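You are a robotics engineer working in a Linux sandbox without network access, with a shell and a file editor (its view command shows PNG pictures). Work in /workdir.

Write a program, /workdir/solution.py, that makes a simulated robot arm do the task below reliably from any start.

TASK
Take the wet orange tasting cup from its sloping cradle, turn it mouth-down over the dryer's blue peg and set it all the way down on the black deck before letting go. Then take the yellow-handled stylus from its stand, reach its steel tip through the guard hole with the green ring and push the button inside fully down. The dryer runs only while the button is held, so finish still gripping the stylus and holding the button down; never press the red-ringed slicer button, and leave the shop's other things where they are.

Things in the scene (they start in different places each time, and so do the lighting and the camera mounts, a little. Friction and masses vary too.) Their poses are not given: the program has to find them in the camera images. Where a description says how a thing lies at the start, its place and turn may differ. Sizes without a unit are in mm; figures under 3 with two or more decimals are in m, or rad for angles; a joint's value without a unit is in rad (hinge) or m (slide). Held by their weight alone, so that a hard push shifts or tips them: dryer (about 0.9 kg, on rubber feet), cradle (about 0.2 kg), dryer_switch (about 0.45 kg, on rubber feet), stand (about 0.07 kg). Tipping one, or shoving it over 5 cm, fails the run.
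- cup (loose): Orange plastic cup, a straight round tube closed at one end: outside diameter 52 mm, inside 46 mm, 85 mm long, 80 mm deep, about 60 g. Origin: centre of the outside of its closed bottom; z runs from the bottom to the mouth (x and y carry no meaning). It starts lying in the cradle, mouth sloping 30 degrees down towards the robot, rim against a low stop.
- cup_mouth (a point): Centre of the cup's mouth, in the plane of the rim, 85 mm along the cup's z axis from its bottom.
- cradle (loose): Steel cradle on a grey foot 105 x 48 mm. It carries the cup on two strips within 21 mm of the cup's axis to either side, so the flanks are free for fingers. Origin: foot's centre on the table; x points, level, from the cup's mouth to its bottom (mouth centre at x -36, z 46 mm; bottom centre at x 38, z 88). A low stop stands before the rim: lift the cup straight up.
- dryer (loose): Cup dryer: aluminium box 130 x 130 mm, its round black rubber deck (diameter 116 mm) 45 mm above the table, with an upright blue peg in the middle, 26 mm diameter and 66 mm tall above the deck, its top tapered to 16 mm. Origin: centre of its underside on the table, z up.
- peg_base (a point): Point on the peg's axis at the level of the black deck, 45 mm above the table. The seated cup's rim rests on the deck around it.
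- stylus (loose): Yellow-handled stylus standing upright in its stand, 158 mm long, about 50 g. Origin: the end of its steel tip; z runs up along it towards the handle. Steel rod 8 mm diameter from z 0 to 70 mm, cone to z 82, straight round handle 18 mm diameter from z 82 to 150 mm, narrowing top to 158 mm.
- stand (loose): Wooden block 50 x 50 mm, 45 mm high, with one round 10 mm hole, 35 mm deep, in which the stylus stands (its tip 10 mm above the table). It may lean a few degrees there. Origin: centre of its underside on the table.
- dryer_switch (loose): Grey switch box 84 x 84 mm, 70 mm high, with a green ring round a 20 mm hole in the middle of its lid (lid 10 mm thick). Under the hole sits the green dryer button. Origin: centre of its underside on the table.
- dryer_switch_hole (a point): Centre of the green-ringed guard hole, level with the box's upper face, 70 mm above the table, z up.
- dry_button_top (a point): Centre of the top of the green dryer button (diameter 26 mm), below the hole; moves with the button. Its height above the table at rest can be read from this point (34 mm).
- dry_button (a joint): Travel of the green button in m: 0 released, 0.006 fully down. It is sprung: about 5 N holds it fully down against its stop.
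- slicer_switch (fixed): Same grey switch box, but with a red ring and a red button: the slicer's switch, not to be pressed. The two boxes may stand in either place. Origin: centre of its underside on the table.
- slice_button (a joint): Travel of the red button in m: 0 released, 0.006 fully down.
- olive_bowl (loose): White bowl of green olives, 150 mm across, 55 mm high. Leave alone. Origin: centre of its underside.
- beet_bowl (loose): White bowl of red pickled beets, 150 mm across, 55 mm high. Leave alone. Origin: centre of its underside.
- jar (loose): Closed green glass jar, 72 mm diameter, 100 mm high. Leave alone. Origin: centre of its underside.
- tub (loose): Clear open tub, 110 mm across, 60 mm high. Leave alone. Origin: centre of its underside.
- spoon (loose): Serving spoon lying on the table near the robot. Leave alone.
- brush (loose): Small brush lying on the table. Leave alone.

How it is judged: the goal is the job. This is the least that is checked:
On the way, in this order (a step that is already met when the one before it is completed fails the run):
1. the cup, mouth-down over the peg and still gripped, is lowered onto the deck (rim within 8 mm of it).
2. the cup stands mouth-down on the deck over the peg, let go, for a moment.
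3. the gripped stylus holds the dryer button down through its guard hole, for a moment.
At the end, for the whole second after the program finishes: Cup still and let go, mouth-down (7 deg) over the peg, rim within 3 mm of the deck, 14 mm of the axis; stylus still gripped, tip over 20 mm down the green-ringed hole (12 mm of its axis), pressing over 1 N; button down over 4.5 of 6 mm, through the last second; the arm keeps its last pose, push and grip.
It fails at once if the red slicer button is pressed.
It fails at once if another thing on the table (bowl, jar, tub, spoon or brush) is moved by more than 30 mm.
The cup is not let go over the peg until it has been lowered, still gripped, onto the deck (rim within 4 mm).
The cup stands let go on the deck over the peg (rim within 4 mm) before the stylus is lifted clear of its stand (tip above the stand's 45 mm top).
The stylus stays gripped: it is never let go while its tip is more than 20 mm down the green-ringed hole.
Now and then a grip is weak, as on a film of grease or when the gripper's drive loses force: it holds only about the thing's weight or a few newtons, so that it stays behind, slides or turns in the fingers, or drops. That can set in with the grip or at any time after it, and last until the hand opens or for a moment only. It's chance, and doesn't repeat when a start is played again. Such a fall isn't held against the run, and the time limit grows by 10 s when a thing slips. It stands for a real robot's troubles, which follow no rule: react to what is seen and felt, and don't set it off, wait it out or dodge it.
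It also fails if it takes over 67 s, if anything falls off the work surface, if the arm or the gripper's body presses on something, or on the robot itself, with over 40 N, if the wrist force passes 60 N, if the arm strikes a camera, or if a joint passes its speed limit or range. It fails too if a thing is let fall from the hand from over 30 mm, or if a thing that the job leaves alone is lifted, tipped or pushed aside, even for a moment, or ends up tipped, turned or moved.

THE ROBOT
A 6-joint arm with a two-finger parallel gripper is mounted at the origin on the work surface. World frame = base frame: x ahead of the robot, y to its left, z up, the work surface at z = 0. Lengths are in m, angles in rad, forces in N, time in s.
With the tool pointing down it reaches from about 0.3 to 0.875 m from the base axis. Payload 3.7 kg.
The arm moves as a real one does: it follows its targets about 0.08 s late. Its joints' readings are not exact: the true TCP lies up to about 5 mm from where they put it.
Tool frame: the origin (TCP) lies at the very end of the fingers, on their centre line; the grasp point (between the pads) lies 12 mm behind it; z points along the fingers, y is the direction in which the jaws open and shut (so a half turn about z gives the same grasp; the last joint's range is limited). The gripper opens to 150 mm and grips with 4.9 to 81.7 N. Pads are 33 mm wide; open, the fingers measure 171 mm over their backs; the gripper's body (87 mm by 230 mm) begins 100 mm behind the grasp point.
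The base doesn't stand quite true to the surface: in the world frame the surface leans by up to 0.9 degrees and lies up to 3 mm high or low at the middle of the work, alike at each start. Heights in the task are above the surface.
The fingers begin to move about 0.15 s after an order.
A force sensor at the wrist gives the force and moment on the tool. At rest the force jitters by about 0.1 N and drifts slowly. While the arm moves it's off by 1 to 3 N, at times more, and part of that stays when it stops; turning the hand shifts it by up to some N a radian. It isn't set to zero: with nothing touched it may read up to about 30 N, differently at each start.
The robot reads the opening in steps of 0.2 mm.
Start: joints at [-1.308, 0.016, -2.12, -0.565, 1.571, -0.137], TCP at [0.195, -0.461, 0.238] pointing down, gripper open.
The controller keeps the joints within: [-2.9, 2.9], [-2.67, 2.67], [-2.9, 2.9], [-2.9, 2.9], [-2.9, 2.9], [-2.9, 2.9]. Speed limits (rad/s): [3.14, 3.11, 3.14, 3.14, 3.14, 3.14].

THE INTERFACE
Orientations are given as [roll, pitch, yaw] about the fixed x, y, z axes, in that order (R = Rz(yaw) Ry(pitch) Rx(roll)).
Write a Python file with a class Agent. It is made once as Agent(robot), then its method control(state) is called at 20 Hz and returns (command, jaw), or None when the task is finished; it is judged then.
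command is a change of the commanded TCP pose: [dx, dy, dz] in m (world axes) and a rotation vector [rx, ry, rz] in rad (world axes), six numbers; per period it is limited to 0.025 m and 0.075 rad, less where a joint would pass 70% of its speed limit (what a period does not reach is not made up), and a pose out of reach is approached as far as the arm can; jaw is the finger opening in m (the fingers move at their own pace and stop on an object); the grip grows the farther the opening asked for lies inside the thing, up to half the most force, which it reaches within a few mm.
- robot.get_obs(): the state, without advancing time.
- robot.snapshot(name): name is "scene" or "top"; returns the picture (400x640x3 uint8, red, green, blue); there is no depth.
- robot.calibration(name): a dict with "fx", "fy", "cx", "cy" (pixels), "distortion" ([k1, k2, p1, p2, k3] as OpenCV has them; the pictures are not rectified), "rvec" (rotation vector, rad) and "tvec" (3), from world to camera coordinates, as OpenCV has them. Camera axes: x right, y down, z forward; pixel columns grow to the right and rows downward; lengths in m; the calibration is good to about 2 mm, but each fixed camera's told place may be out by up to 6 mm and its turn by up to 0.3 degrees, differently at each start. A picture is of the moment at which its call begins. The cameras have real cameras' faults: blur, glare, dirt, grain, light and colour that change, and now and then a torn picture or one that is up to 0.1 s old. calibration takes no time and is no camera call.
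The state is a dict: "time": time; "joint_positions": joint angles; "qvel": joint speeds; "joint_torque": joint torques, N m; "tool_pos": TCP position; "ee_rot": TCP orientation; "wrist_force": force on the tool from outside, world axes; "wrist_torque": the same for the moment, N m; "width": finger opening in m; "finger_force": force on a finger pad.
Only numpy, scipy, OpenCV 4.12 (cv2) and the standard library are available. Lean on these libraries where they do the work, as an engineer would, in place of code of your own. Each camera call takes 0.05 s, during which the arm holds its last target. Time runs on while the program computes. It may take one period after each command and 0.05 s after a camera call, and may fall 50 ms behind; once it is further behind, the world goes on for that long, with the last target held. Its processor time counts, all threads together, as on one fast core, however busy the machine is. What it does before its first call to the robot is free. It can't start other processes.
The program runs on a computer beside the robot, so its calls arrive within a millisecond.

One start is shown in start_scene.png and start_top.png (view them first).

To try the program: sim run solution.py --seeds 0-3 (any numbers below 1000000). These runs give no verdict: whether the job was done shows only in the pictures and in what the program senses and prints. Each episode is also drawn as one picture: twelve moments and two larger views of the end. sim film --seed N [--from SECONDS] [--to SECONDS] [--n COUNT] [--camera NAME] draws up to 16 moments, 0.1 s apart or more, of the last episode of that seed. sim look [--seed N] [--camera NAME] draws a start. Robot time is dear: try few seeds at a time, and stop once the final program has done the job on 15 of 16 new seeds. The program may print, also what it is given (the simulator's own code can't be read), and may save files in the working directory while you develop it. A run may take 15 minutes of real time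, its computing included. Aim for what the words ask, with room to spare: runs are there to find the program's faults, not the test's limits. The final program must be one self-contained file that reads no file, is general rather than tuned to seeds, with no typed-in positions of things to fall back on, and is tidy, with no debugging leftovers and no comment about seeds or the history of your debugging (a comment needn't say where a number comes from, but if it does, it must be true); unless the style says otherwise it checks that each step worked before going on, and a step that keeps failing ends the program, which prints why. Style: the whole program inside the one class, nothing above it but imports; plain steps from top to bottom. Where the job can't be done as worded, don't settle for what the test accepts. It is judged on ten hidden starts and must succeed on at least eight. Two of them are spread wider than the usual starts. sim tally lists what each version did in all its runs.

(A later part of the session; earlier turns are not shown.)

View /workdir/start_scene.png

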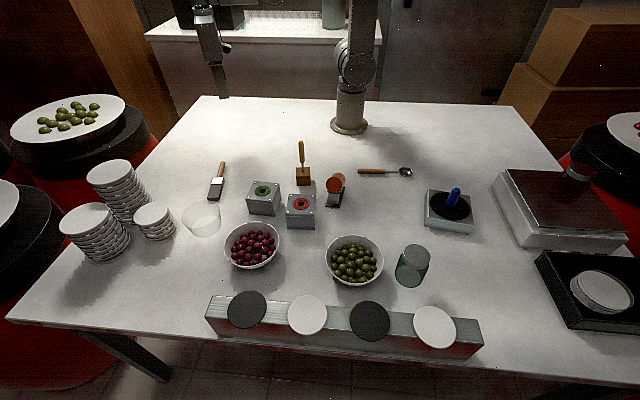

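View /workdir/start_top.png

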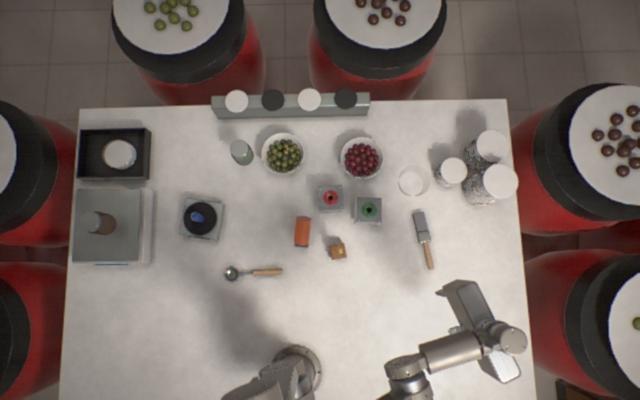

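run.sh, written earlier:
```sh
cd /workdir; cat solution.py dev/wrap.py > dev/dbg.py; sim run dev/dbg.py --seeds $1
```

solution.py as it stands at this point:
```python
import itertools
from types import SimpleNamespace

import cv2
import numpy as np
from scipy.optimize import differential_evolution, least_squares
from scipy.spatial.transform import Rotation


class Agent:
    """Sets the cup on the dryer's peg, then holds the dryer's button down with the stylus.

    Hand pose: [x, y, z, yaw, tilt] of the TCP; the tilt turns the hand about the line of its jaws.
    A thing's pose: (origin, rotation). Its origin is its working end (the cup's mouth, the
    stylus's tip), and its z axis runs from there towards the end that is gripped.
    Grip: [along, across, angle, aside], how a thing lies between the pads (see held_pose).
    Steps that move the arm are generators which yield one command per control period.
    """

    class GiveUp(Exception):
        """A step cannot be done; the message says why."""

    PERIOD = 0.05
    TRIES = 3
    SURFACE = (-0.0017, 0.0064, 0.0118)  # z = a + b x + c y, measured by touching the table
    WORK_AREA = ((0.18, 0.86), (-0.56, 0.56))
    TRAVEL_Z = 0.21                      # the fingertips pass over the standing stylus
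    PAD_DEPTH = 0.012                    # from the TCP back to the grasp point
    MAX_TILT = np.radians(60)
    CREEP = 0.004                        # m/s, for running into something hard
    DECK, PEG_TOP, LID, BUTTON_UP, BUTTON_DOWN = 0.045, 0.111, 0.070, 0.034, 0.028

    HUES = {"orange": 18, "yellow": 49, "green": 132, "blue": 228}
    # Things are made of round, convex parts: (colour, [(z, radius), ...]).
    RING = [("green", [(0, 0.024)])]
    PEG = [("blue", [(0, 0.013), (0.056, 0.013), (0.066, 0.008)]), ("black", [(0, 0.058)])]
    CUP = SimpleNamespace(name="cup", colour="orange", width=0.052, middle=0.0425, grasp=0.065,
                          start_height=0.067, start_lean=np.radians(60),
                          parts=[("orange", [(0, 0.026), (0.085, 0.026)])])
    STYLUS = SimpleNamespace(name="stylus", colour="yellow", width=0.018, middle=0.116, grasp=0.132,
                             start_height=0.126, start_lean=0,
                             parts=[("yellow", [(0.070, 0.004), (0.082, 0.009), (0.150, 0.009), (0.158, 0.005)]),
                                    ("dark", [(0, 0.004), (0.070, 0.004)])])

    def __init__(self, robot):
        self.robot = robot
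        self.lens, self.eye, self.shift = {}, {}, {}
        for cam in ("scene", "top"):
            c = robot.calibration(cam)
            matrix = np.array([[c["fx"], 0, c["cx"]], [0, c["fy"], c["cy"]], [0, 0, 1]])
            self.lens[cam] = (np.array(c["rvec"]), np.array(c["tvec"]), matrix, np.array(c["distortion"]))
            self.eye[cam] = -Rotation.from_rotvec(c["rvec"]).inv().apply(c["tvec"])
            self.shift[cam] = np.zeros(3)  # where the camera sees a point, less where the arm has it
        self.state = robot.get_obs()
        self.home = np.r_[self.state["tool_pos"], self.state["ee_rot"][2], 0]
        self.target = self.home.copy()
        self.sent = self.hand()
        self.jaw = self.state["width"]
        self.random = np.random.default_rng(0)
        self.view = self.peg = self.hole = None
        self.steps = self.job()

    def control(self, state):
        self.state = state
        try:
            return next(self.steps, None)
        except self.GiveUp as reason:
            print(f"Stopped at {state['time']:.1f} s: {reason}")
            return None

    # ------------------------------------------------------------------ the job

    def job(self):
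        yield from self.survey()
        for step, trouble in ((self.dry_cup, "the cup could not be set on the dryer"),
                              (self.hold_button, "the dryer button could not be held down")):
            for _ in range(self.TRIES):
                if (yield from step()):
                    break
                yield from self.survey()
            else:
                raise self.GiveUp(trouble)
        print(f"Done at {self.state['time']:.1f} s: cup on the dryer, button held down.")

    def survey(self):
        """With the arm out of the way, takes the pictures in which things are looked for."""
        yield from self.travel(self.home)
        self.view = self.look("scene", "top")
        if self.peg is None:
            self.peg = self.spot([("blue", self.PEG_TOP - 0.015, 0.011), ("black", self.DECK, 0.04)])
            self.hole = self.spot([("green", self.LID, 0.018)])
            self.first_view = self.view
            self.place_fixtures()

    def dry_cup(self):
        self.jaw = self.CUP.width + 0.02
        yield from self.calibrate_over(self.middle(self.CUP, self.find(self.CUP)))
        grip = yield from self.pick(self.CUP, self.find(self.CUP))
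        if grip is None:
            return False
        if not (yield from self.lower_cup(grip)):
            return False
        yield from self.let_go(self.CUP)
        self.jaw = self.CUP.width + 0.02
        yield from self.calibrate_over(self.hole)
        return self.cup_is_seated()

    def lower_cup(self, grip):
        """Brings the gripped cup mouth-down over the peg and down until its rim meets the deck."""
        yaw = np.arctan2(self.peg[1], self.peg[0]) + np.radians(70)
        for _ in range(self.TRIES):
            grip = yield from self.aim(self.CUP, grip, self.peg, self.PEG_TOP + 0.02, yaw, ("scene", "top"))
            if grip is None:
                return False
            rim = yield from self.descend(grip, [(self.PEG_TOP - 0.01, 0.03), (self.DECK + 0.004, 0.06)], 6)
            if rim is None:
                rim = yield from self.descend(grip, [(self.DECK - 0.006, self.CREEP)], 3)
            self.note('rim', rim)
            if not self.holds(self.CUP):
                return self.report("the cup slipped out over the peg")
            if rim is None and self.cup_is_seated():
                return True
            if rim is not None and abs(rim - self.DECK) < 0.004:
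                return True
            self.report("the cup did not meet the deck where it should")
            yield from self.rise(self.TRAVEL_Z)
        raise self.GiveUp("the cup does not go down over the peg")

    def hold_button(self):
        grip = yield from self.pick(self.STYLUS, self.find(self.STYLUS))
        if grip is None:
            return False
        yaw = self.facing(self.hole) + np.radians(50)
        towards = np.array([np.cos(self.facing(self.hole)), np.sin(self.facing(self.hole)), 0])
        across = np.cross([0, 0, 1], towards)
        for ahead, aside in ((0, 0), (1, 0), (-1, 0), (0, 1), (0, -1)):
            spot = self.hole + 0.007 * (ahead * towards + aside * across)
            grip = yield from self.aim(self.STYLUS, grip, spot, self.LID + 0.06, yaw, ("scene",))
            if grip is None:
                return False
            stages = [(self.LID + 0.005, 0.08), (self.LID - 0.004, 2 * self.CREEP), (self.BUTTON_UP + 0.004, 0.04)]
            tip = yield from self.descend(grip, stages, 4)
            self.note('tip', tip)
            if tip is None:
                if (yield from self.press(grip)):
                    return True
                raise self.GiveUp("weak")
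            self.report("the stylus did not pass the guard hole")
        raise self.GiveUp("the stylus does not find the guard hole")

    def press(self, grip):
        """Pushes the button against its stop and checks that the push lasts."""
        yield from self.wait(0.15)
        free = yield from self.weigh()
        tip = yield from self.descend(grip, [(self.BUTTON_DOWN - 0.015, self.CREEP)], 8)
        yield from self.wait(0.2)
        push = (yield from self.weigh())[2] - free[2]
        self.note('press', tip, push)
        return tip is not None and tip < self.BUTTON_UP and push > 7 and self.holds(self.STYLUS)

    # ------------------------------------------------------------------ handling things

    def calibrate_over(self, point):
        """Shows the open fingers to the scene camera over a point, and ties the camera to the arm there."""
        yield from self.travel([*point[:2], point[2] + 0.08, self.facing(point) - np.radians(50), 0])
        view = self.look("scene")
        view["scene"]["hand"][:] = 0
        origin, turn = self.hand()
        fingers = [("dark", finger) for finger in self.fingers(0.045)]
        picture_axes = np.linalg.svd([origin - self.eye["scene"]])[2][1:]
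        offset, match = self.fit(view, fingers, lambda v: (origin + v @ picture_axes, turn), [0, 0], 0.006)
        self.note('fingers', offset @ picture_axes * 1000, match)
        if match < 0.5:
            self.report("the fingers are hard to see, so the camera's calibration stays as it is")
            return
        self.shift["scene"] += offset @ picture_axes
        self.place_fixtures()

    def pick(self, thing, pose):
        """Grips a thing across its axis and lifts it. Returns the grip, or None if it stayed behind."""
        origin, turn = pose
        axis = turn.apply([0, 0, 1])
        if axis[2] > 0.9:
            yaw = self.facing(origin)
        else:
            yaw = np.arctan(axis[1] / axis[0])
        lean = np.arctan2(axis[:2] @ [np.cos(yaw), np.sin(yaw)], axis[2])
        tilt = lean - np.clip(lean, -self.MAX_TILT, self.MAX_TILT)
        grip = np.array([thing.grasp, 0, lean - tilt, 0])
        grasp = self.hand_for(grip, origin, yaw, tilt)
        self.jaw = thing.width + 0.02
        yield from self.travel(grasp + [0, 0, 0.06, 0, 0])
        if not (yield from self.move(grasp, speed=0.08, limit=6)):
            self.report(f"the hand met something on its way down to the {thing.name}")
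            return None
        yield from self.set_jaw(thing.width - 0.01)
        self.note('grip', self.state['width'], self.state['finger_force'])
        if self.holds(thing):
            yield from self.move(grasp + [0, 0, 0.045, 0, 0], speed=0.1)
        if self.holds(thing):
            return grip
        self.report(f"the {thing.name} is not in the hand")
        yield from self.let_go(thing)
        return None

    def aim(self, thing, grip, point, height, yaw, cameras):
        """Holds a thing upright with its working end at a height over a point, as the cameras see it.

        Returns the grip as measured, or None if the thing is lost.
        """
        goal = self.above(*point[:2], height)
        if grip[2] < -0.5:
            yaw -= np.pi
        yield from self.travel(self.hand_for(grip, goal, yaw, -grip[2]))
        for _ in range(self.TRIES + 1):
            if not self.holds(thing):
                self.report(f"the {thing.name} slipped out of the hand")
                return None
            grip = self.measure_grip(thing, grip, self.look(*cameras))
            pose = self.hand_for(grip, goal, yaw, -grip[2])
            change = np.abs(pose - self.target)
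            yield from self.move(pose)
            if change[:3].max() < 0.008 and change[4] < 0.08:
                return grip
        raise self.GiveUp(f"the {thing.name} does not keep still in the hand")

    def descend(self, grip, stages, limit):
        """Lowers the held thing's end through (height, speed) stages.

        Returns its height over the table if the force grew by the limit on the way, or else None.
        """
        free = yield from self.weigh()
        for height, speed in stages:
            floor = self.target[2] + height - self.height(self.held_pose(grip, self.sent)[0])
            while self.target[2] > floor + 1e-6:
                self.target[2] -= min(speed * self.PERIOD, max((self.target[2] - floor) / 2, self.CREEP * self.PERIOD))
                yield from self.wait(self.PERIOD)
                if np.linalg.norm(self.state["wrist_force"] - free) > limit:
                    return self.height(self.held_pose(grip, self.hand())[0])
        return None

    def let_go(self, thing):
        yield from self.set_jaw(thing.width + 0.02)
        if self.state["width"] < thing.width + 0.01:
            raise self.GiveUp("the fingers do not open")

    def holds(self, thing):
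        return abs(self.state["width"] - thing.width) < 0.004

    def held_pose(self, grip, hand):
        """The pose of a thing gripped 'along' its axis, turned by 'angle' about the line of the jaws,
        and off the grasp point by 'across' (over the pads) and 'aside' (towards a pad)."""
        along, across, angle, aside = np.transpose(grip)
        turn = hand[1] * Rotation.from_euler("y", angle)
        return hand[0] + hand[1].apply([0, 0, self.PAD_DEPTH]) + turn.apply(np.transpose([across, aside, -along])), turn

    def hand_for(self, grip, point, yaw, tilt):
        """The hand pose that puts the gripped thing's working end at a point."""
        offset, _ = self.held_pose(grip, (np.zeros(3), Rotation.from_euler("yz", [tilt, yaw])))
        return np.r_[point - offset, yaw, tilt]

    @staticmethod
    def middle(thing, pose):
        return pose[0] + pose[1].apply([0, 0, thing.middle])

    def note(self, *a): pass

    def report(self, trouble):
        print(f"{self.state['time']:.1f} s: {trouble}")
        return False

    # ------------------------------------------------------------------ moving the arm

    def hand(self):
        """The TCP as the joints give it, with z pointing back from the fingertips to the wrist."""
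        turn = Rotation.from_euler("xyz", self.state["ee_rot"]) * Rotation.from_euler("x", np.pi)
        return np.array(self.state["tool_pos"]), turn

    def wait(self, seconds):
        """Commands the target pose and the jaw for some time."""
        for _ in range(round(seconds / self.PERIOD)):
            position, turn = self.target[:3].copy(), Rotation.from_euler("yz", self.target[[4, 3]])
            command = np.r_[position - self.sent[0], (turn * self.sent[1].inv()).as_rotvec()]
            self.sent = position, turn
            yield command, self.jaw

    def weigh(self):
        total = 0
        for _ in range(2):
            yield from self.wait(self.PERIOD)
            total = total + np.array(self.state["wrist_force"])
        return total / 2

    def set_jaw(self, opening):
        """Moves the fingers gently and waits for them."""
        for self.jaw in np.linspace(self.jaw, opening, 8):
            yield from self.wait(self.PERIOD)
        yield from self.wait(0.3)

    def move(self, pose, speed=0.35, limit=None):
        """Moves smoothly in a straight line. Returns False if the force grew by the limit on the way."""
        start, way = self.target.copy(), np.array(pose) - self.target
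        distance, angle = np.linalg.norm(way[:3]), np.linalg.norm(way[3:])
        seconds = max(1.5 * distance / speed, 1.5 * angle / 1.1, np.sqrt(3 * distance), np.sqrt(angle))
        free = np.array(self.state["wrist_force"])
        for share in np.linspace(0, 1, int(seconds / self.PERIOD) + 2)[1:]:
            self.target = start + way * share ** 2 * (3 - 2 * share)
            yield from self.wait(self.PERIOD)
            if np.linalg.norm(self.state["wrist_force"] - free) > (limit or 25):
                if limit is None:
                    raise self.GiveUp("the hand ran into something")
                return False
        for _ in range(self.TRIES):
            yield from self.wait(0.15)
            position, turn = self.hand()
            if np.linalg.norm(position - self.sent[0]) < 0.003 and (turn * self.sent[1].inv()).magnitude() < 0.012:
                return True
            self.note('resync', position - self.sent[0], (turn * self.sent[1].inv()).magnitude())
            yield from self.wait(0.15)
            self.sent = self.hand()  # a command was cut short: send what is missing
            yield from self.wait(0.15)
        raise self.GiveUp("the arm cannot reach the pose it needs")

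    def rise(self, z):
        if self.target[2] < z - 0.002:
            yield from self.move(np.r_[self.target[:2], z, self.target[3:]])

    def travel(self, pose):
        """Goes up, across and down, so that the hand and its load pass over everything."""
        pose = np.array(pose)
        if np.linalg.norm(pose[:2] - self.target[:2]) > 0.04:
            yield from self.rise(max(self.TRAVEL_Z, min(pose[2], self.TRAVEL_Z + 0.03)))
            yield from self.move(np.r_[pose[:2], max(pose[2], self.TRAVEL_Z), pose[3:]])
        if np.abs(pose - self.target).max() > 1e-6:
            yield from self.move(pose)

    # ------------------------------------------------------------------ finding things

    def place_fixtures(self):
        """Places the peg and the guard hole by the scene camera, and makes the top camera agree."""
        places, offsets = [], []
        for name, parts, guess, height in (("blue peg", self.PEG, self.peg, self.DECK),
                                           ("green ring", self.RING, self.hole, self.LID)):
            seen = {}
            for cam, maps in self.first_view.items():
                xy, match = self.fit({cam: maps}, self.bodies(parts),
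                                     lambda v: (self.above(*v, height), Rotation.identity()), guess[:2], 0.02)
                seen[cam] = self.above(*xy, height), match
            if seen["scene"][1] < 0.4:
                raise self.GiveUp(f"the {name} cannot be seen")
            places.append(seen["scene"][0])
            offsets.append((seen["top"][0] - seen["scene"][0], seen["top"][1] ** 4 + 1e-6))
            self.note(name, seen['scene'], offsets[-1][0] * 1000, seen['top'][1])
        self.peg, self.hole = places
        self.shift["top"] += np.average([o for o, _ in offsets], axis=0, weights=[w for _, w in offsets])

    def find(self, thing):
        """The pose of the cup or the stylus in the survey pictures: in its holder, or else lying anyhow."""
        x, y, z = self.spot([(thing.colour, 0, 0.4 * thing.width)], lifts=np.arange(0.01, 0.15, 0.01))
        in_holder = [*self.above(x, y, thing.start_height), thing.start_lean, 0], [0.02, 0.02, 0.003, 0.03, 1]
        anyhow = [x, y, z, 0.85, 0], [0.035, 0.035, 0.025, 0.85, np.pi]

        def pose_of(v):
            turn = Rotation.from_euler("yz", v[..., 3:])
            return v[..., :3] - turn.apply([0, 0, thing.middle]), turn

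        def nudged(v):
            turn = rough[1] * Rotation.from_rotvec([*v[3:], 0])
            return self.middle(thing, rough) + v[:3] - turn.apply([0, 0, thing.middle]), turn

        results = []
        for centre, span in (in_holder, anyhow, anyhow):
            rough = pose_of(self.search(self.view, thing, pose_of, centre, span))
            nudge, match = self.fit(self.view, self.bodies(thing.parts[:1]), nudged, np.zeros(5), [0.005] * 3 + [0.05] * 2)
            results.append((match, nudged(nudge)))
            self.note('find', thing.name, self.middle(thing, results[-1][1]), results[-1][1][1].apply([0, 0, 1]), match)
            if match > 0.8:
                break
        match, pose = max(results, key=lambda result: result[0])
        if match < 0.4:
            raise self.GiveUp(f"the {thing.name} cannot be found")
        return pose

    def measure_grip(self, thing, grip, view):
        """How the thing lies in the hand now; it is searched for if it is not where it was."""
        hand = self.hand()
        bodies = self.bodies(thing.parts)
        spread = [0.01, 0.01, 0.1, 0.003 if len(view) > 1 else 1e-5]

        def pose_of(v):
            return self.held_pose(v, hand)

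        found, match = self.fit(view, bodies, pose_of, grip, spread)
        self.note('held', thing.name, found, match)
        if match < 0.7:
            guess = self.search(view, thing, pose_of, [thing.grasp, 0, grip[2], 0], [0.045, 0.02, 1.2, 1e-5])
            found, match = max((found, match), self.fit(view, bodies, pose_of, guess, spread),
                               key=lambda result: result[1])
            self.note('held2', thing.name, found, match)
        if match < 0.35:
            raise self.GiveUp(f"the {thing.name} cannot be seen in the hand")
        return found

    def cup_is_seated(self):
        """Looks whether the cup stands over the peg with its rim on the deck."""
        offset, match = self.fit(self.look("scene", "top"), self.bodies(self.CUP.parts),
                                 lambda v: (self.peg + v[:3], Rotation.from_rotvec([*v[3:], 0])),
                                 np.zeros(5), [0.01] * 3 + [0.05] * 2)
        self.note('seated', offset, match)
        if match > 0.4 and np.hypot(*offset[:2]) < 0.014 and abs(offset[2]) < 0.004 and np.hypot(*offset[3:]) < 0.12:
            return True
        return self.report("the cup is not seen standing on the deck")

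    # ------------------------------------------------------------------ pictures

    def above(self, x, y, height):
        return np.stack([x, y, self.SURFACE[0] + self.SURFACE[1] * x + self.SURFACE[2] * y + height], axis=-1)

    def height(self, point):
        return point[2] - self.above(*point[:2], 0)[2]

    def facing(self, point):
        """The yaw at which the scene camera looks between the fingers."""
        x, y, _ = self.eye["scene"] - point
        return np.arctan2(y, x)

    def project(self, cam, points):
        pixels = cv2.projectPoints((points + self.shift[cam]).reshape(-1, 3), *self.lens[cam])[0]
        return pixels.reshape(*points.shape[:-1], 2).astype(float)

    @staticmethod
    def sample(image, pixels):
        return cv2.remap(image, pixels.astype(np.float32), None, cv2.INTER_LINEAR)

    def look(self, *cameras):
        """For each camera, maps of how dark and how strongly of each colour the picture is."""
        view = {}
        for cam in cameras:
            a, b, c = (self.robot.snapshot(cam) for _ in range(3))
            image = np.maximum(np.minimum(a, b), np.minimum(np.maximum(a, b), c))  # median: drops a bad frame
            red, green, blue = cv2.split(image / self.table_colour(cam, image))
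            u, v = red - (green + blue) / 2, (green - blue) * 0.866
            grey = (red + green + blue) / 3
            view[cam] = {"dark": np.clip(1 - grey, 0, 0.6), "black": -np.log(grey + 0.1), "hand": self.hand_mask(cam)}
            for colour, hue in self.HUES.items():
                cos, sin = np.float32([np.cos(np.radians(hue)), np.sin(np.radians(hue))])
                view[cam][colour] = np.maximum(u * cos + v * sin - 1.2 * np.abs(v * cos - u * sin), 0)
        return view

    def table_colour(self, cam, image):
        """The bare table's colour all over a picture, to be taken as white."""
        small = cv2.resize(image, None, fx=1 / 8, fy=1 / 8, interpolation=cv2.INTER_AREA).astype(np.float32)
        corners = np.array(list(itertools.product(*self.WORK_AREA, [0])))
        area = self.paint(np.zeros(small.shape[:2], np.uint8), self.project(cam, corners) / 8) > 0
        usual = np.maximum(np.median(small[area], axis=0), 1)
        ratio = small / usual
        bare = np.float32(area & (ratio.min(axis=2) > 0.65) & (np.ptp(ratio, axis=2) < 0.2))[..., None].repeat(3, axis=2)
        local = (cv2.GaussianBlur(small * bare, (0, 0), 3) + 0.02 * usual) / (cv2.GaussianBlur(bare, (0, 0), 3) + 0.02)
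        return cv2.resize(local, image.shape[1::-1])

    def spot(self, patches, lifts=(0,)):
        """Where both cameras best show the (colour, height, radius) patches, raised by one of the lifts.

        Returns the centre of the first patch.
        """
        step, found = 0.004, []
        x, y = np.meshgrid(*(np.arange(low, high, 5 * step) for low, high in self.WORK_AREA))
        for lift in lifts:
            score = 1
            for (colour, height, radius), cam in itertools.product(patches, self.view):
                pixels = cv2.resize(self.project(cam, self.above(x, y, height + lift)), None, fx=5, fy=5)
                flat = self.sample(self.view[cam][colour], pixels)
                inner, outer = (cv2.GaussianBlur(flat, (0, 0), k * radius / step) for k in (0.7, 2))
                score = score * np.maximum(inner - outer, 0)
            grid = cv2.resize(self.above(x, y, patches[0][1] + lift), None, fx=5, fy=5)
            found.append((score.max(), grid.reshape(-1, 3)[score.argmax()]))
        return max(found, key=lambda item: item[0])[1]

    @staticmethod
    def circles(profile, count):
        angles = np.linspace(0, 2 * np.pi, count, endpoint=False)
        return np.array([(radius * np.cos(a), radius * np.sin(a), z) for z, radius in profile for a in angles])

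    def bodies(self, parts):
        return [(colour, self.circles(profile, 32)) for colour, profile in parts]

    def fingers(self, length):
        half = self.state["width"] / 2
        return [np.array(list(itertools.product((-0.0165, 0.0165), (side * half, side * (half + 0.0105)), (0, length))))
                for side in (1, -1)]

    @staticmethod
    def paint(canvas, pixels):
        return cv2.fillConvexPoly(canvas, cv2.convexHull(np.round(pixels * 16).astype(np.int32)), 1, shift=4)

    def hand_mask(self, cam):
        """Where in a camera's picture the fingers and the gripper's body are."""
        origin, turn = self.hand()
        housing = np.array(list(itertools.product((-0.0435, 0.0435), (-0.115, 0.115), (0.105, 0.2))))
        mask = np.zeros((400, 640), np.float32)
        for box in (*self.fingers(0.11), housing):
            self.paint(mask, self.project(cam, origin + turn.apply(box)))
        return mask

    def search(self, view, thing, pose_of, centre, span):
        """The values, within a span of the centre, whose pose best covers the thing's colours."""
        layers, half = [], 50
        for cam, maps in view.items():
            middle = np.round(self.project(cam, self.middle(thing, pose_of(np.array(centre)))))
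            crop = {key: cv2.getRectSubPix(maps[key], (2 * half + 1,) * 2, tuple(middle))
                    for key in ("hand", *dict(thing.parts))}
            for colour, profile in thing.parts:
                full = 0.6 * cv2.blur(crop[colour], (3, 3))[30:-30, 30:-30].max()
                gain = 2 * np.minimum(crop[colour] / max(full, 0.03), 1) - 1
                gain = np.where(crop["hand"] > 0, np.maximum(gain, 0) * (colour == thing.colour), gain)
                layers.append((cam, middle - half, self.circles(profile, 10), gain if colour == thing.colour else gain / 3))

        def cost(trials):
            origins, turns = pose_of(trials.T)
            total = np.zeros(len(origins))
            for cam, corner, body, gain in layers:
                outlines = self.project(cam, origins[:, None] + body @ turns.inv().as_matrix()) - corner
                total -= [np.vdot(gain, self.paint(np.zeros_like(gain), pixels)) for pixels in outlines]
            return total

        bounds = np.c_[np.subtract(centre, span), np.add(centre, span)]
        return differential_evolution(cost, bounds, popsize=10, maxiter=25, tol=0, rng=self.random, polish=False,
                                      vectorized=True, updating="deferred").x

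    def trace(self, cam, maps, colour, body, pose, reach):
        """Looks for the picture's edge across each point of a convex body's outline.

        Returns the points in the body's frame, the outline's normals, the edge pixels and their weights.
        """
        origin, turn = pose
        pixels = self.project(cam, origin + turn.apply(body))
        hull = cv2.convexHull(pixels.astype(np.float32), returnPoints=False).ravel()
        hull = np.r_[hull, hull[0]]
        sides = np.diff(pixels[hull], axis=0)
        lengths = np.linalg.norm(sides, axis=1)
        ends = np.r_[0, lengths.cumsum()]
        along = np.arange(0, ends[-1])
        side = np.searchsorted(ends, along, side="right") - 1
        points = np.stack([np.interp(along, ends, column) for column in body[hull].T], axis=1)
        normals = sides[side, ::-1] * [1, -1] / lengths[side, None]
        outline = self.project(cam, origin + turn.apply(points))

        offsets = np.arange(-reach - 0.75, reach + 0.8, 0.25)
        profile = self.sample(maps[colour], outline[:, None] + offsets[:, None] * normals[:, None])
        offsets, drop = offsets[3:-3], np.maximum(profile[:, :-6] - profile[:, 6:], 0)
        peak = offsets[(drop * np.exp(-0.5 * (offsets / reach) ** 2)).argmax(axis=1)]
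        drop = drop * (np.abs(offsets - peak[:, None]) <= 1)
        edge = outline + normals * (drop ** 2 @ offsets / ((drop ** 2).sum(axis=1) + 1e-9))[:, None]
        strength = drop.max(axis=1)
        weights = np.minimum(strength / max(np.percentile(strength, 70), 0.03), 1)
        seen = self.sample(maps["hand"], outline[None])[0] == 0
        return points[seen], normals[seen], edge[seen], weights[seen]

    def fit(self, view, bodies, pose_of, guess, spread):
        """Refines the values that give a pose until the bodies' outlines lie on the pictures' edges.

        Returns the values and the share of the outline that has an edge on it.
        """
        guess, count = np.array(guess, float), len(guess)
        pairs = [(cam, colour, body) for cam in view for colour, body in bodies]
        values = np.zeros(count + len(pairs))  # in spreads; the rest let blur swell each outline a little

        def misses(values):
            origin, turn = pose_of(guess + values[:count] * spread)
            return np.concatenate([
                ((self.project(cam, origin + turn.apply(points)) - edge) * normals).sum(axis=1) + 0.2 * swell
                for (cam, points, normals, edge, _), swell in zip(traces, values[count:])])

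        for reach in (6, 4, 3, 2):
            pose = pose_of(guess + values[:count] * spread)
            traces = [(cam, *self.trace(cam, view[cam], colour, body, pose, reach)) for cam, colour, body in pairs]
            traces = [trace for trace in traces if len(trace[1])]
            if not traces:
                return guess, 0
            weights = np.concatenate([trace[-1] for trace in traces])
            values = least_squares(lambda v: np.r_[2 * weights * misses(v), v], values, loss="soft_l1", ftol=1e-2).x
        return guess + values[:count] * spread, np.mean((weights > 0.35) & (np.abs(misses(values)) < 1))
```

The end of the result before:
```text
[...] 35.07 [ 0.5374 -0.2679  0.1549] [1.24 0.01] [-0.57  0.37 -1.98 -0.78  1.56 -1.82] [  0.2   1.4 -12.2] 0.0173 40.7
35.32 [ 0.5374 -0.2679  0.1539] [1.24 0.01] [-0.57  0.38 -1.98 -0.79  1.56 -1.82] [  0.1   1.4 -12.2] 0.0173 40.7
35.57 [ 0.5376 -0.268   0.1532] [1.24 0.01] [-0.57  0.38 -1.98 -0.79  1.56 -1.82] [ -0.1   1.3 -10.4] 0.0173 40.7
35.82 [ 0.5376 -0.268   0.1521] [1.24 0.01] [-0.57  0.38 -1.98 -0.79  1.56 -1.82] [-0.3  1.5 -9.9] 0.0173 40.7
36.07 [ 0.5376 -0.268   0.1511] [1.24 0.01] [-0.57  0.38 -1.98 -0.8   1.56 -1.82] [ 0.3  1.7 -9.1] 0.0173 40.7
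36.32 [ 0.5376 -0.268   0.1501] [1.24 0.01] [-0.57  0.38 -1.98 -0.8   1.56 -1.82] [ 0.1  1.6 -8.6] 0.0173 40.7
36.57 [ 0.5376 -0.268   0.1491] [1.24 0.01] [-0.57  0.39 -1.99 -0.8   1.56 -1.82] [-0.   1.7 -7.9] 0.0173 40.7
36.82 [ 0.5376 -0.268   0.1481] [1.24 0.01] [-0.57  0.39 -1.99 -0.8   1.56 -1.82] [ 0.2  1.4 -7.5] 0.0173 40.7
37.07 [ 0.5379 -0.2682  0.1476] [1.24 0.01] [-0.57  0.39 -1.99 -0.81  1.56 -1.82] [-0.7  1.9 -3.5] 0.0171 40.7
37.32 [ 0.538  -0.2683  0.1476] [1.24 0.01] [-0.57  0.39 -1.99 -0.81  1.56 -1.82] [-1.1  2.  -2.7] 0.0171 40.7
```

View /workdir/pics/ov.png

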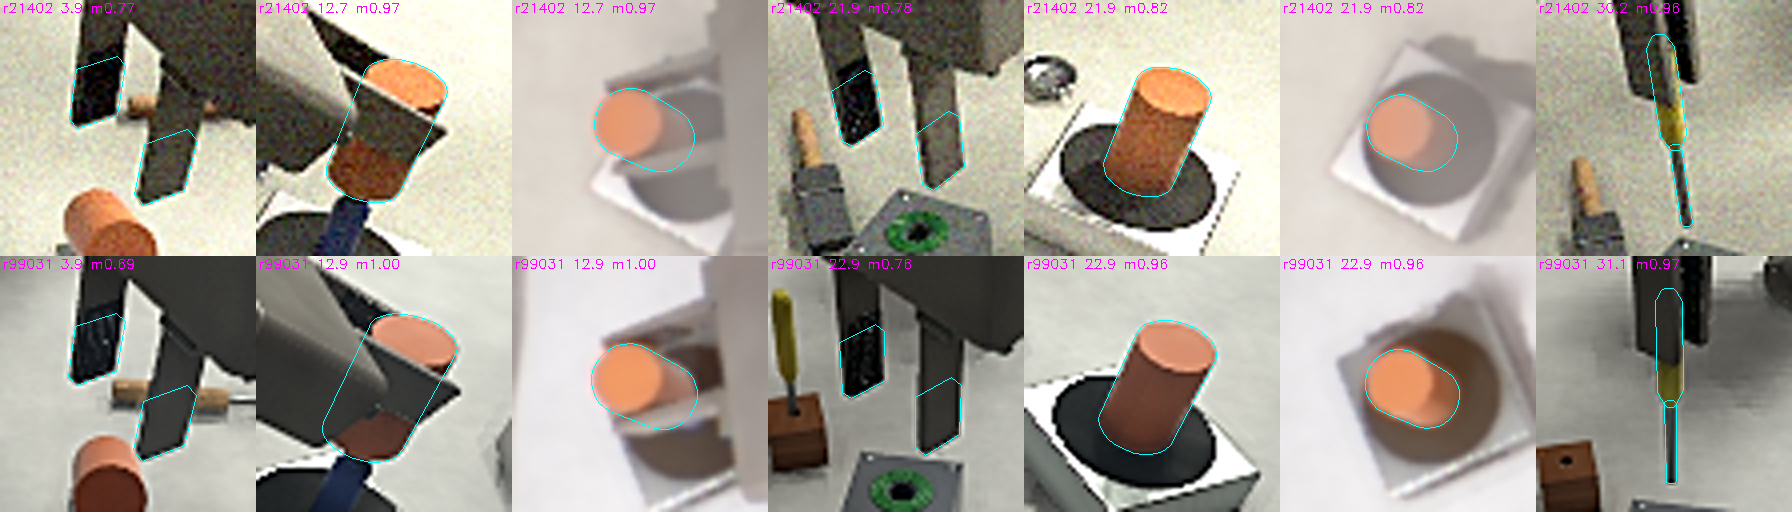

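```bash
cd /workdir; python3 - <<'E'
exec(open('dev/ed.py').read())
between("    def job(self)","    # ------------------------------------------------------------------ handling",'''    def job(self):
        self.view = self.first_view = self.look("scene", "top")
        self.peg = self.spot([("blue", self.PEG_TOP - 0.015, 0.011), ("black", self.DECK, 0.04)])
        self.hole = self.spot([("green", self.LID, 0.018)])
        self.place_fixtures()

        yield from self.calibrate_over(self.spot([("orange", self.CUP.start_height, 0.02)]))
        yield from self.persist(self.dry_cup, "the cup could not be set on the dryer")
        yield from self.calibrate_over(self.hole)
        yield from self.persist(self.hold_button, "the dryer button could not be held down")
        print(f"Done at {self.state['time']:.1f} s: cup on the dryer, button held down.")

    def persist(self, step, trouble):
        """Repeats a step until it works, each time from new pictures taken with the arm out of the way."""
        for attempt in range(self.TRIES):
            if attempt:
                yield from self.travel(self.home)
                self.view = self.look("scene", "top")
            if (yield from step()):
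                return
        raise self.GiveUp(trouble)

    def dry_cup(self):
        grip = yield from self.pick(self.CUP)
        if grip is None or not (yield from self.lower_cup(grip)):
            return False
        yield from self.let_go(self.CUP)
        yield from self.move(np.r_[self.target[:2], self.TRAVEL_Z, self.target[3:]])
        return self.stands_at(self.CUP, self.peg) or self.report("the cup is not standing on the deck")

    def lower_cup(self, grip):
        """Brings the gripped cup mouth-down over the peg and down until its rim meets the deck."""
        # The hand leans sideways: leaning towards the base would fold the wrist into the arm.
        yaw = max(self.facing(self.peg) + np.radians(108), np.arctan2(self.peg[1], self.peg[0]) + np.radians(60))
        for _ in range(self.TRIES):
            grip = yield from self.aim(self.CUP, grip, self.peg, self.PEG_TOP + 0.02, yaw, ("scene", "top"))
            if grip is None:
                return False
            rim = yield from self.descend(grip, [(self.PEG_TOP - 0.008, 0.03), (self.DECK + 0.005, 0.05)], 6)
            if rim is None:
                rim = yield from self.descend(grip, [(self.DECK - 0.006, 1.5 * self.CREEP)], 3)
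            self.note('rim', rim)
            if not self.holds():
                return self.report("the cup slipped out of the hand over the peg")
            if (rim is not None and abs(rim - self.DECK) < 0.003) or self.stands_at(self.CUP, self.peg):
                return True
            self.report("the cup has not come down on the deck")
        raise self.GiveUp("the cup does not go down over the peg")

    def hold_button(self):
        grip = yield from self.pick(self.STYLUS)
        if grip is None:
            return False
        facing = self.facing(self.hole)
        for miss in ((0, 0, 0), (1, 0, 0), (-1, 0, 0), (0, 1, 0), (0, -1, 0)):
            spot = self.hole + 0.007 * Rotation.from_euler("z", facing).apply(miss)
            grip = yield from self.aim(self.STYLUS, grip, spot, self.LID + 0.06, facing + np.radians(50), ("scene",))
            if grip is None:
                return False
            stages = [(self.LID + 0.005, 0.08), (self.LID - 0.004, 3 * self.CREEP), (self.BUTTON_UP + 0.002, 0.04)]
            tip = yield from self.descend(grip, stages, 4)
            self.note('tip', tip)
            if tip is not None and tip > self.LID - 0.005 and not self.stands_at(self.STYLUS, self.button(self.BUTTON_UP)):
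                self.report("the stylus did not pass the guard hole")
            elif (yield from self.press(grip)):
                return True
            if not self.holds():
                return self.report("the stylus slipped out of the hand")
        raise self.GiveUp("the stylus does not get the button down")

    def press(self, grip):
        """Pushes the button against its stop, and checks that the push lasts and the stylus is deep enough."""
        free = yield from self.weigh()
        # A stylus that slides in the fingers is followed down until it grips again or meets the palm.
        palm = self.BUTTON_DOWN + grip[0] + self.PALM_DEPTH - self.PAD_DEPTH - self.STYLUS.length
        lowest = self.BUTTON_DOWN - 0.005 if abs(grip[2]) > 0.15 else self.BUTTON_DOWN - grip[0] + 0.0555
        stages = [(self.BUTTON_DOWN - 0.005, 1.5 * self.CREEP), (lowest + 0.006, 4 * self.CREEP), (lowest, self.CREEP)]
        for _ in range(self.TRIES):
            tip = yield from self.descend(grip, stages, self.PUSH, free)
            yield from self.wait(0.2)
            push = (yield from self.weigh())[2] - free[2]
            self.note('press', tip, push, self.height(self.hand()[0]))
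            if tip is None or not self.holds():
                break
            if push > 0.8 * self.PUSH:
                if abs(tip - self.BUTTON_DOWN) < 0.005:
                    return True
                self.report("the stylus has slid in the fingers")
                return tip < lowest + 0.006 or self.stands_at(self.STYLUS, self.button(self.BUTTON_DOWN))
        return self.report("the push on the button does not build up")

    def button(self, height):
        return self.above(*self.hole[:2], height)

''')
rep("        palm = self.BUTTON_DOWN + grip[0] + self.PALM_DEPTH - self.PAD_DEPTH - self.STYLUS.length\n","")
rep("    MAX_TILT =","    PUSH = 10                            # N, twice what holds the button against its stop\n    MAX_TILT =")
rep("        yield from self.travel([*point[:2], point[2] + 0.08,","        self.jaw = 0.07\n        yield from self.travel([*point[:2], point[2] + 0.08,")
between("    def pick(self","        axis = turn.apply",'''    def pick(self, thing):
        """Grips a thing across its axis and lifts it. Returns the grip, or None if it stayed behind."""
        origin, turn = self.find(thing)
''')
between("        yield from self.set_jaw(thing.width - 0.01)","    def aim",'''        for _ in range(self.TRIES):
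            yield from self.set_jaw(thing.width - 0.01)
            self.note('grip', self.state['width'], self.state['finger_force'])
            if not self.holds() or self.state["finger_force"] > 20:
                break
            self.report(f"the grip on the {thing.name} is weak")
            yield from self.let_go(thing)
        if self.holds():
            yield from self.move(grasp + [0, 0, 0.045, 0, 0], speed=0.12)
        if self.holds():
            return grip
        self.report(f"the {thing.name} is not in the hand")
        yield from self.let_go(thing)
        return None

''')
rep("            if not self.holds(thing):\n                self.report(f\"the {thing.name} slipped","            if not self.holds():\n                self.report(f\"the {thing.name} slipped")
rep("def descend(self, grip, stages, limit):","def descend(self, grip, stages, limit, free=None):")
rep("        free = yield from self.weigh()\n        for height","        if free is None:\n            free = yield from self.weigh()\n        for height")
between("    def holds","    def held_pose",'''    def holds(self):
        """Whether something keeps the fingers from closing as far as they were told to."""
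        return self.state["width"] > self.jaw + 0.002

''')
between("    def move(self","        for _ in range(self.TRIES):\n            yield from self.wait(0.15)",'''    def move(self, *poses, speed=0.42, limit=None):
        """Moves smoothly through poses, rounding the corners. Returns False if the force grew by the limit."""
        start, legs = self.target.copy(), np.diff([self.target, *poses], axis=0)
        distance, angle = np.linalg.norm(legs[:, :3], axis=1), np.linalg.norm(legs[:, 3:], axis=1)
        seconds = np.max([1.5 * distance / speed, 1.5 * angle / 1.35, np.sqrt(4 * distance), np.sqrt(angle)], axis=0) + 1e-3
        overlaps = np.r_[0, 0.35 * np.minimum(seconds[1:], seconds[:-1])]
        begins = np.cumsum(seconds - overlaps) - seconds
        free = np.array(self.state["wrist_force"])
        for time in np.arange(0, begins[-1] + seconds[-1], self.PERIOD) + self.PERIOD:
            share = np.clip((time - begins) / seconds, 0, 1)
            self.target = start + share ** 2 * (3 - 2 * share) @ legs
            yield from self.wait(self.PERIOD)
            if np.linalg.norm(self.state["wrist_force"] - free) > (limit or 25):
                if limit is None:
                    raise self.GiveUp("the hand ran into something")
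                return False
''')
rep("self.sent[0]) < 0.003 and (turn * self.sent[1].inv()).magnitude() < 0.012","self.sent[0]) < 0.004 and (turn * self.sent[1].inv()).magnitude() < 0.015")
between("    def rise","    # ------------------------------------------------------------------ finding",'''    def travel(self, pose):
        """Goes up, across and down, so that the hand and its load pass over everything."""
        pose = np.array(pose)
        if np.linalg.norm(pose[:2] - self.target[:2]) > 0.04:
            z = self.TRAVEL_Z + (0.03 if self.holds() else 0)
            yield from self.move(*(np.r_[p[:2], max(p[2], z), p[3:]] for p in (self.target, pose)), pose)
        else:
            yield from self.move(np.r_[self.target[:2], max(self.target[2], pose[2]), self.target[3:]], pose)

''')
between("    def cup_is_seated","    # ------------------------------------------------------------------ pictures",'''    def stands_at(self, thing, point):
        """Looks whether a thing stands upright with its working end at a point."""
        offset, match = self.fit(self.look("scene", "top"), self.bodies(thing.parts[:1]),
                                 lambda v: (point + v[:3], Rotation.from_rotvec([*v[3:], 0])),
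                                 np.zeros(5), [0.005] * 3 + [0.05] * 2)
        self.note('stands', thing.name, offset, match)
        return match > 0.5 and np.hypot(*offset[:2]) < 0.014 and abs(offset[2]) < 0.004 and np.hypot(*offset[3:]) < 0.12

''')
rep("self.view = self.peg = self.hole = None","self.view = self.first_view = self.peg = self.hole = None")
save()
E
sh dev/run.sh 2-9 | grep -v -e 'blue peg' -e 'green ring'
```

```text
seed 2: ran (33.93 s, 0.28 s of it while the program computed)
  peaks (forces smoothed over 0.04 s; joint_speed as a share of its limit): {'wrist_N': 11.43, 'joint_speed': 0.44}
  printed:
      3.10 fingers [-1.7181  5.0088  2.2296] 0.7523
      3.10 find cup [0.5774 0.0161 0.0683] [ 0.7979 -0.3304  0.5042] 1.0
      6.97 grip 0.0522 40.8459
      11.03 held cup [ 0.0642 -0.0021  1.0406 -0.0006] 0.988
      15.12 rim 0.0453
      16.62 stands cup [-0.0009  0.0004 -0.0002  0.0151 -0.0051] 0.8376
      20.07 fingers [ 1.0662  0.9965 -1.6615] 0.7297
      20.07 find stylus [ 0.3981 -0.1477  0.1258] [-0.0092 -0.0126  0.9999] 1.0
      24.27 grip 0.0171 40.8499
      26.88 held stylus [ 0.1358 -0.0006 -0.0106  0.    ] 0.9375
      30.18 tip None
      32.62 press 0.0261 11.5665 0.1498
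    Done at 32.6 s: cup on the dryer, button held down.
    log r83346
seed 3: ran (32.97 s, 0.37 s of it while the program computed)
  peaks (forces smoothed over 0.04 s; joint_speed as a share of its limit): {'wrist_N': 11.85, 'joint_speed': 0.48}
  printed:
      2.80 fingers [ 0.7702  3.1546 -1.2014] 0.76
      2.80 find cup [ 0.4643 -0.0322  0.0673] [ 0.8323 -0.2424  0.4986] 1.0
      5.99 grip 0.0522 40.8447
      9.94 held cup [ 0.0695  0.0003  0.9994 -0.0011] 0.9545
      14.19 rim 0.0455
      15.69 stands cup [-0.0015  0.0007 -0.0022  0.0083 -0.0168] 0.8632
      19.39 fingers [-0.2337  0.434   0.1429] 0.6697
      19.39 find stylus [ 0.5098 -0.1568  0.1282] [-0.0515 -0.0102  0.9986] 1.0
      23.52 grip 0.0171 40.8382
      25.72 held stylus [ 0.1364 -0.0149 -0.2163 -0.    ] 0.5443
      25.72 held2 stylus [ 0.1375 -0.0023  0.0077 -0.    ] 0.589
      29.17 tip None
      31.67 press 0.0256 12.1405 0.1511
    Done at 31.7 s: cup on the dryer, button held down.
    log r51724
seed 4: ran (32.28 s, 0.28 s of it while the program computed)
  peaks (forces smoothed over 0.04 s; joint_speed as a share of its limit): {'wrist_N': 11.27, 'joint_speed': 0.44}
  printed:
      3.10 fingers [-3.7639  3.9728  4.2077] 0.7706
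      3.10 find cup [ 0.6021 -0.0072  0.0677] [ 0.8409 -0.2091  0.4992] 0.9872
      6.34 grip 0.0522 40.8407
      10.24 held cup [ 0.0622 -0.0033  1.0321 -0.0026] 0.9882
      14.14 rim 0.047
      15.64 stands cup [-0.0021  0.0012 -0.0004  0.0186  0.0059] 0.8151
      19.29 fingers [ 0.7075 -0.4645 -0.6473] 0.757
      19.29 find stylus [ 0.5039 -0.093   0.1283] [-0.0258 -0.0121  0.9996] 1.0
      23.28 grip 0.0171 40.85
      25.63 held stylus [ 0.1345 -0.0007 -0.0113  0.    ] 0.96
      28.93 tip None
      30.98 press 0.0282 11.4466 0.1507
    Done at 31.0 s: cup on the dryer, button held down.
    log r52437
seed 5: ran (33.37 s, 0.32 s of it while the program computed)
  peaks (forces smoothed over 0.04 s; joint_speed as a share of its limit): {'wrist_N': 10.91, 'joint_speed': 0.51}
  printed:
      2.95 fingers [-0.3982  0.4553  0.5315] 0.7525
      2.95 find cup [ 0.5185 -0.0015  0.0679] [ 0.8092 -0.3265  0.4885] 1.0
      6.84 grip 0.0522 40.8449
      10.89 held cup [ 0.0632 -0.0022  1.014  -0.0027] 0.9405
      14.79 rim 0.0471
      16.29 stands cup [-0.0022  0.0007  0.0001  0.0207  0.0005] 0.7739
      19.74 fingers [ 1.8073 -1.7721 -0.9986] 0.7476
      19.74 find stylus [ 0.4178 -0.0838  0.1286] [-0.03   -0.0117  0.9995] 1.0
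      24.02 grip 0.0171 40.8186
      26.67 held stylus [ 0.1356 -0.0003 -0.0023 -0.    ] 0.9474
      30.02 tip None
      32.07 press 0.0282 11.0542 0.1518
    Done at 32.1 s: cup on the dryer, button held down.
    log r88057
seed 6: ran (31.82 s, 0.22 s of it while the program computed)
  peaks (forces smoothed over 0.04 s; joint_speed as a share of its limit): {'wrist_N': 11.84, 'joint_speed': 0.47}
  printed:
      2.90 fingers [-0.5124  0.4197  0.6286] 0.7745
      2.90 find cup [ 0.53   -0.0072  0.0667] [ 0.851  -0.148   0.5038] 0.9801
      6.17 grip 0.0522 40.8298
      10.03 held cup [ 0.0606 -0.0025  1.0316 -0.0009] 1.0
      13.78 rim 0.0476
      15.28 stands cup [-0.0015  0.0007  0.0004  0.0149 -0.0126] 0.8938
      18.77 fingers [ 1.9272 -1.6461 -1.3502] 0.77
      18.77 find stylus [ 0.4413 -0.1891  0.124 ] [-0.0005  0.0006  1.    ] 1.0
      22.72 grip 0.0171 40.8497
      25.17 held stylus [0.1321 0.002  0.0006 0.    ] 0.9467
      28.42 tip None
      30.52 press 0.0279 12.1857 0.148
    Done at 30.5 s: cup on the dryer, button held down.
    log r21508
seed 7: ran (33.5 s, 0.35 s of it while the program computed)
  peaks (forces smoothed over 0.04 s; joint_speed as a share of its limit): {'wrist_N': 12.32, 'joint_speed': 0.43}
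  printed:
      3.15 fingers [-1.2688  5.2852  2.0395] 0.7434
      3.15 find cup [0.5575 0.0223 0.0694] [0.824  0.2398 0.5134] 0.9313
      7.01 grip 0.0522 40.8468
      10.41 held cup [ 0.0675 -0.0005  1.0407  0.0009] 0.9886
      14.86 rim 0.0434
      16.36 stands cup [-0.001   0.0006 -0.0026  0.0173  0.0005] 0.9916
      20.01 fingers [ 0.2525  0.3835 -0.4165] 0.6881
      20.01 find stylus [ 0.4425 -0.1356  0.1278] [-0.0292 -0.018   0.9994] 0.9873
      24.05 grip 0.0173 40.8494
      26.40 held stylus [ 0.1371 -0.0035 -0.011   0.    ] 0.9474
      29.75 tip None
      32.20 press 0.0259 12.5724 0.1509
    Done at 32.2 s: cup on the dryer, button held down.
    log r70642
seed 8: ran (32.55 s, 0.35 s of it while the program computed)
  peaks (forces smoothed over 0.04 s; joint_speed as a share of its limit): {'wrist_N': 12.8, 'joint_speed': 0.53}
  printed:
      2.95 fingers [ 3.0662  1.5674 -3.6669] 0.783
      2.95 find cup [ 0.565  -0.0417  0.067 ] [ 0.8433 -0.199   0.4992] 1.0
      6.18 grip 0.0522 40.8499
      10.18 held cup [ 0.0644 -0.0039  1.0321 -0.0031] 1.0
      14.23 rim 0.0458
      15.73 stands cup [-0.0006 -0.0006 -0.0012  0.0059 -0.0058] 1.0
      19.48 fingers [ 0.5195 -2.452   0.1776] 0.6061
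      19.48 find stylus [ 0.3915 -0.239   0.1227] [ 0.006  -0.0008  1.    ] 1.0
      23.70 grip 0.0171 40.8504
      25.85 held stylus [0.1318 0.0005 0.0041 0.    ] 0.9315
      29.10 tip None
      31.25 press 0.0274 12.6821 0.1472
    Done at 31.2 s: cup on the dryer, button held down.
    log r86655
seed 9: ran (32.87 s, 0.27 s of it while the program computed)
  peaks (forces smoothed over 0.04 s; joint_speed as a share of its limit): {'wrist_N': 11.64, 'joint_speed': 0.49}
  printed:
      2.95 fingers [-1.617   4.1716  2.0802] 0.7692
      2.95 find cup [0.4969 0.0027 0.068 ] [0.8296 0.218  0.5141] 0.9735
      6.68 grip 0.0524 40.7913
      10.08 held cup [ 0.0643 -0.0016  1.0283 -0.0006] 1.0
      14.38 rim 0.0442
      15.88 stands cup [-0.0003 -0.0004  0.0007  0.017  -0.0002] 0.687
      19.33 fingers [ 1.1897  0.7895 -1.7289] 0.7453
      19.33 find stylus [ 0.4607 -0.1174  0.127 ] [-0.0278 -0.0149  0.9995] 1.0
      23.37 grip 0.0171 40.8449
      25.92 held stylus [ 0.1354  0.0001 -0.0002 -0.    ] 0.8571
      29.27 tip None
      31.57 press 0.0267 12.0849 0.1501
    Done at 31.6 s: cup on the dryer, button held down.
    log r85230
seed 2 drawn, picture: /workdir/pics/film_45_2.png
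seed 3 drawn, picture: /workdir/pics/film_45_3.png
seed 4 drawn, picture: /workdir/pics/film_45_4.png
seed 5 drawn, picture: /workdir/pics/film_45_5.png
seed 6 drawn, picture: /workdir/pics/film_45_6.png
seed 7 drawn, picture: /workdir/pics/film_45_7.png
seed 8 drawn, picture: /workdir/pics/film_45_8.png
seed 9 drawn, picture: /workdir/pics/film_45_9.png
8 run
```

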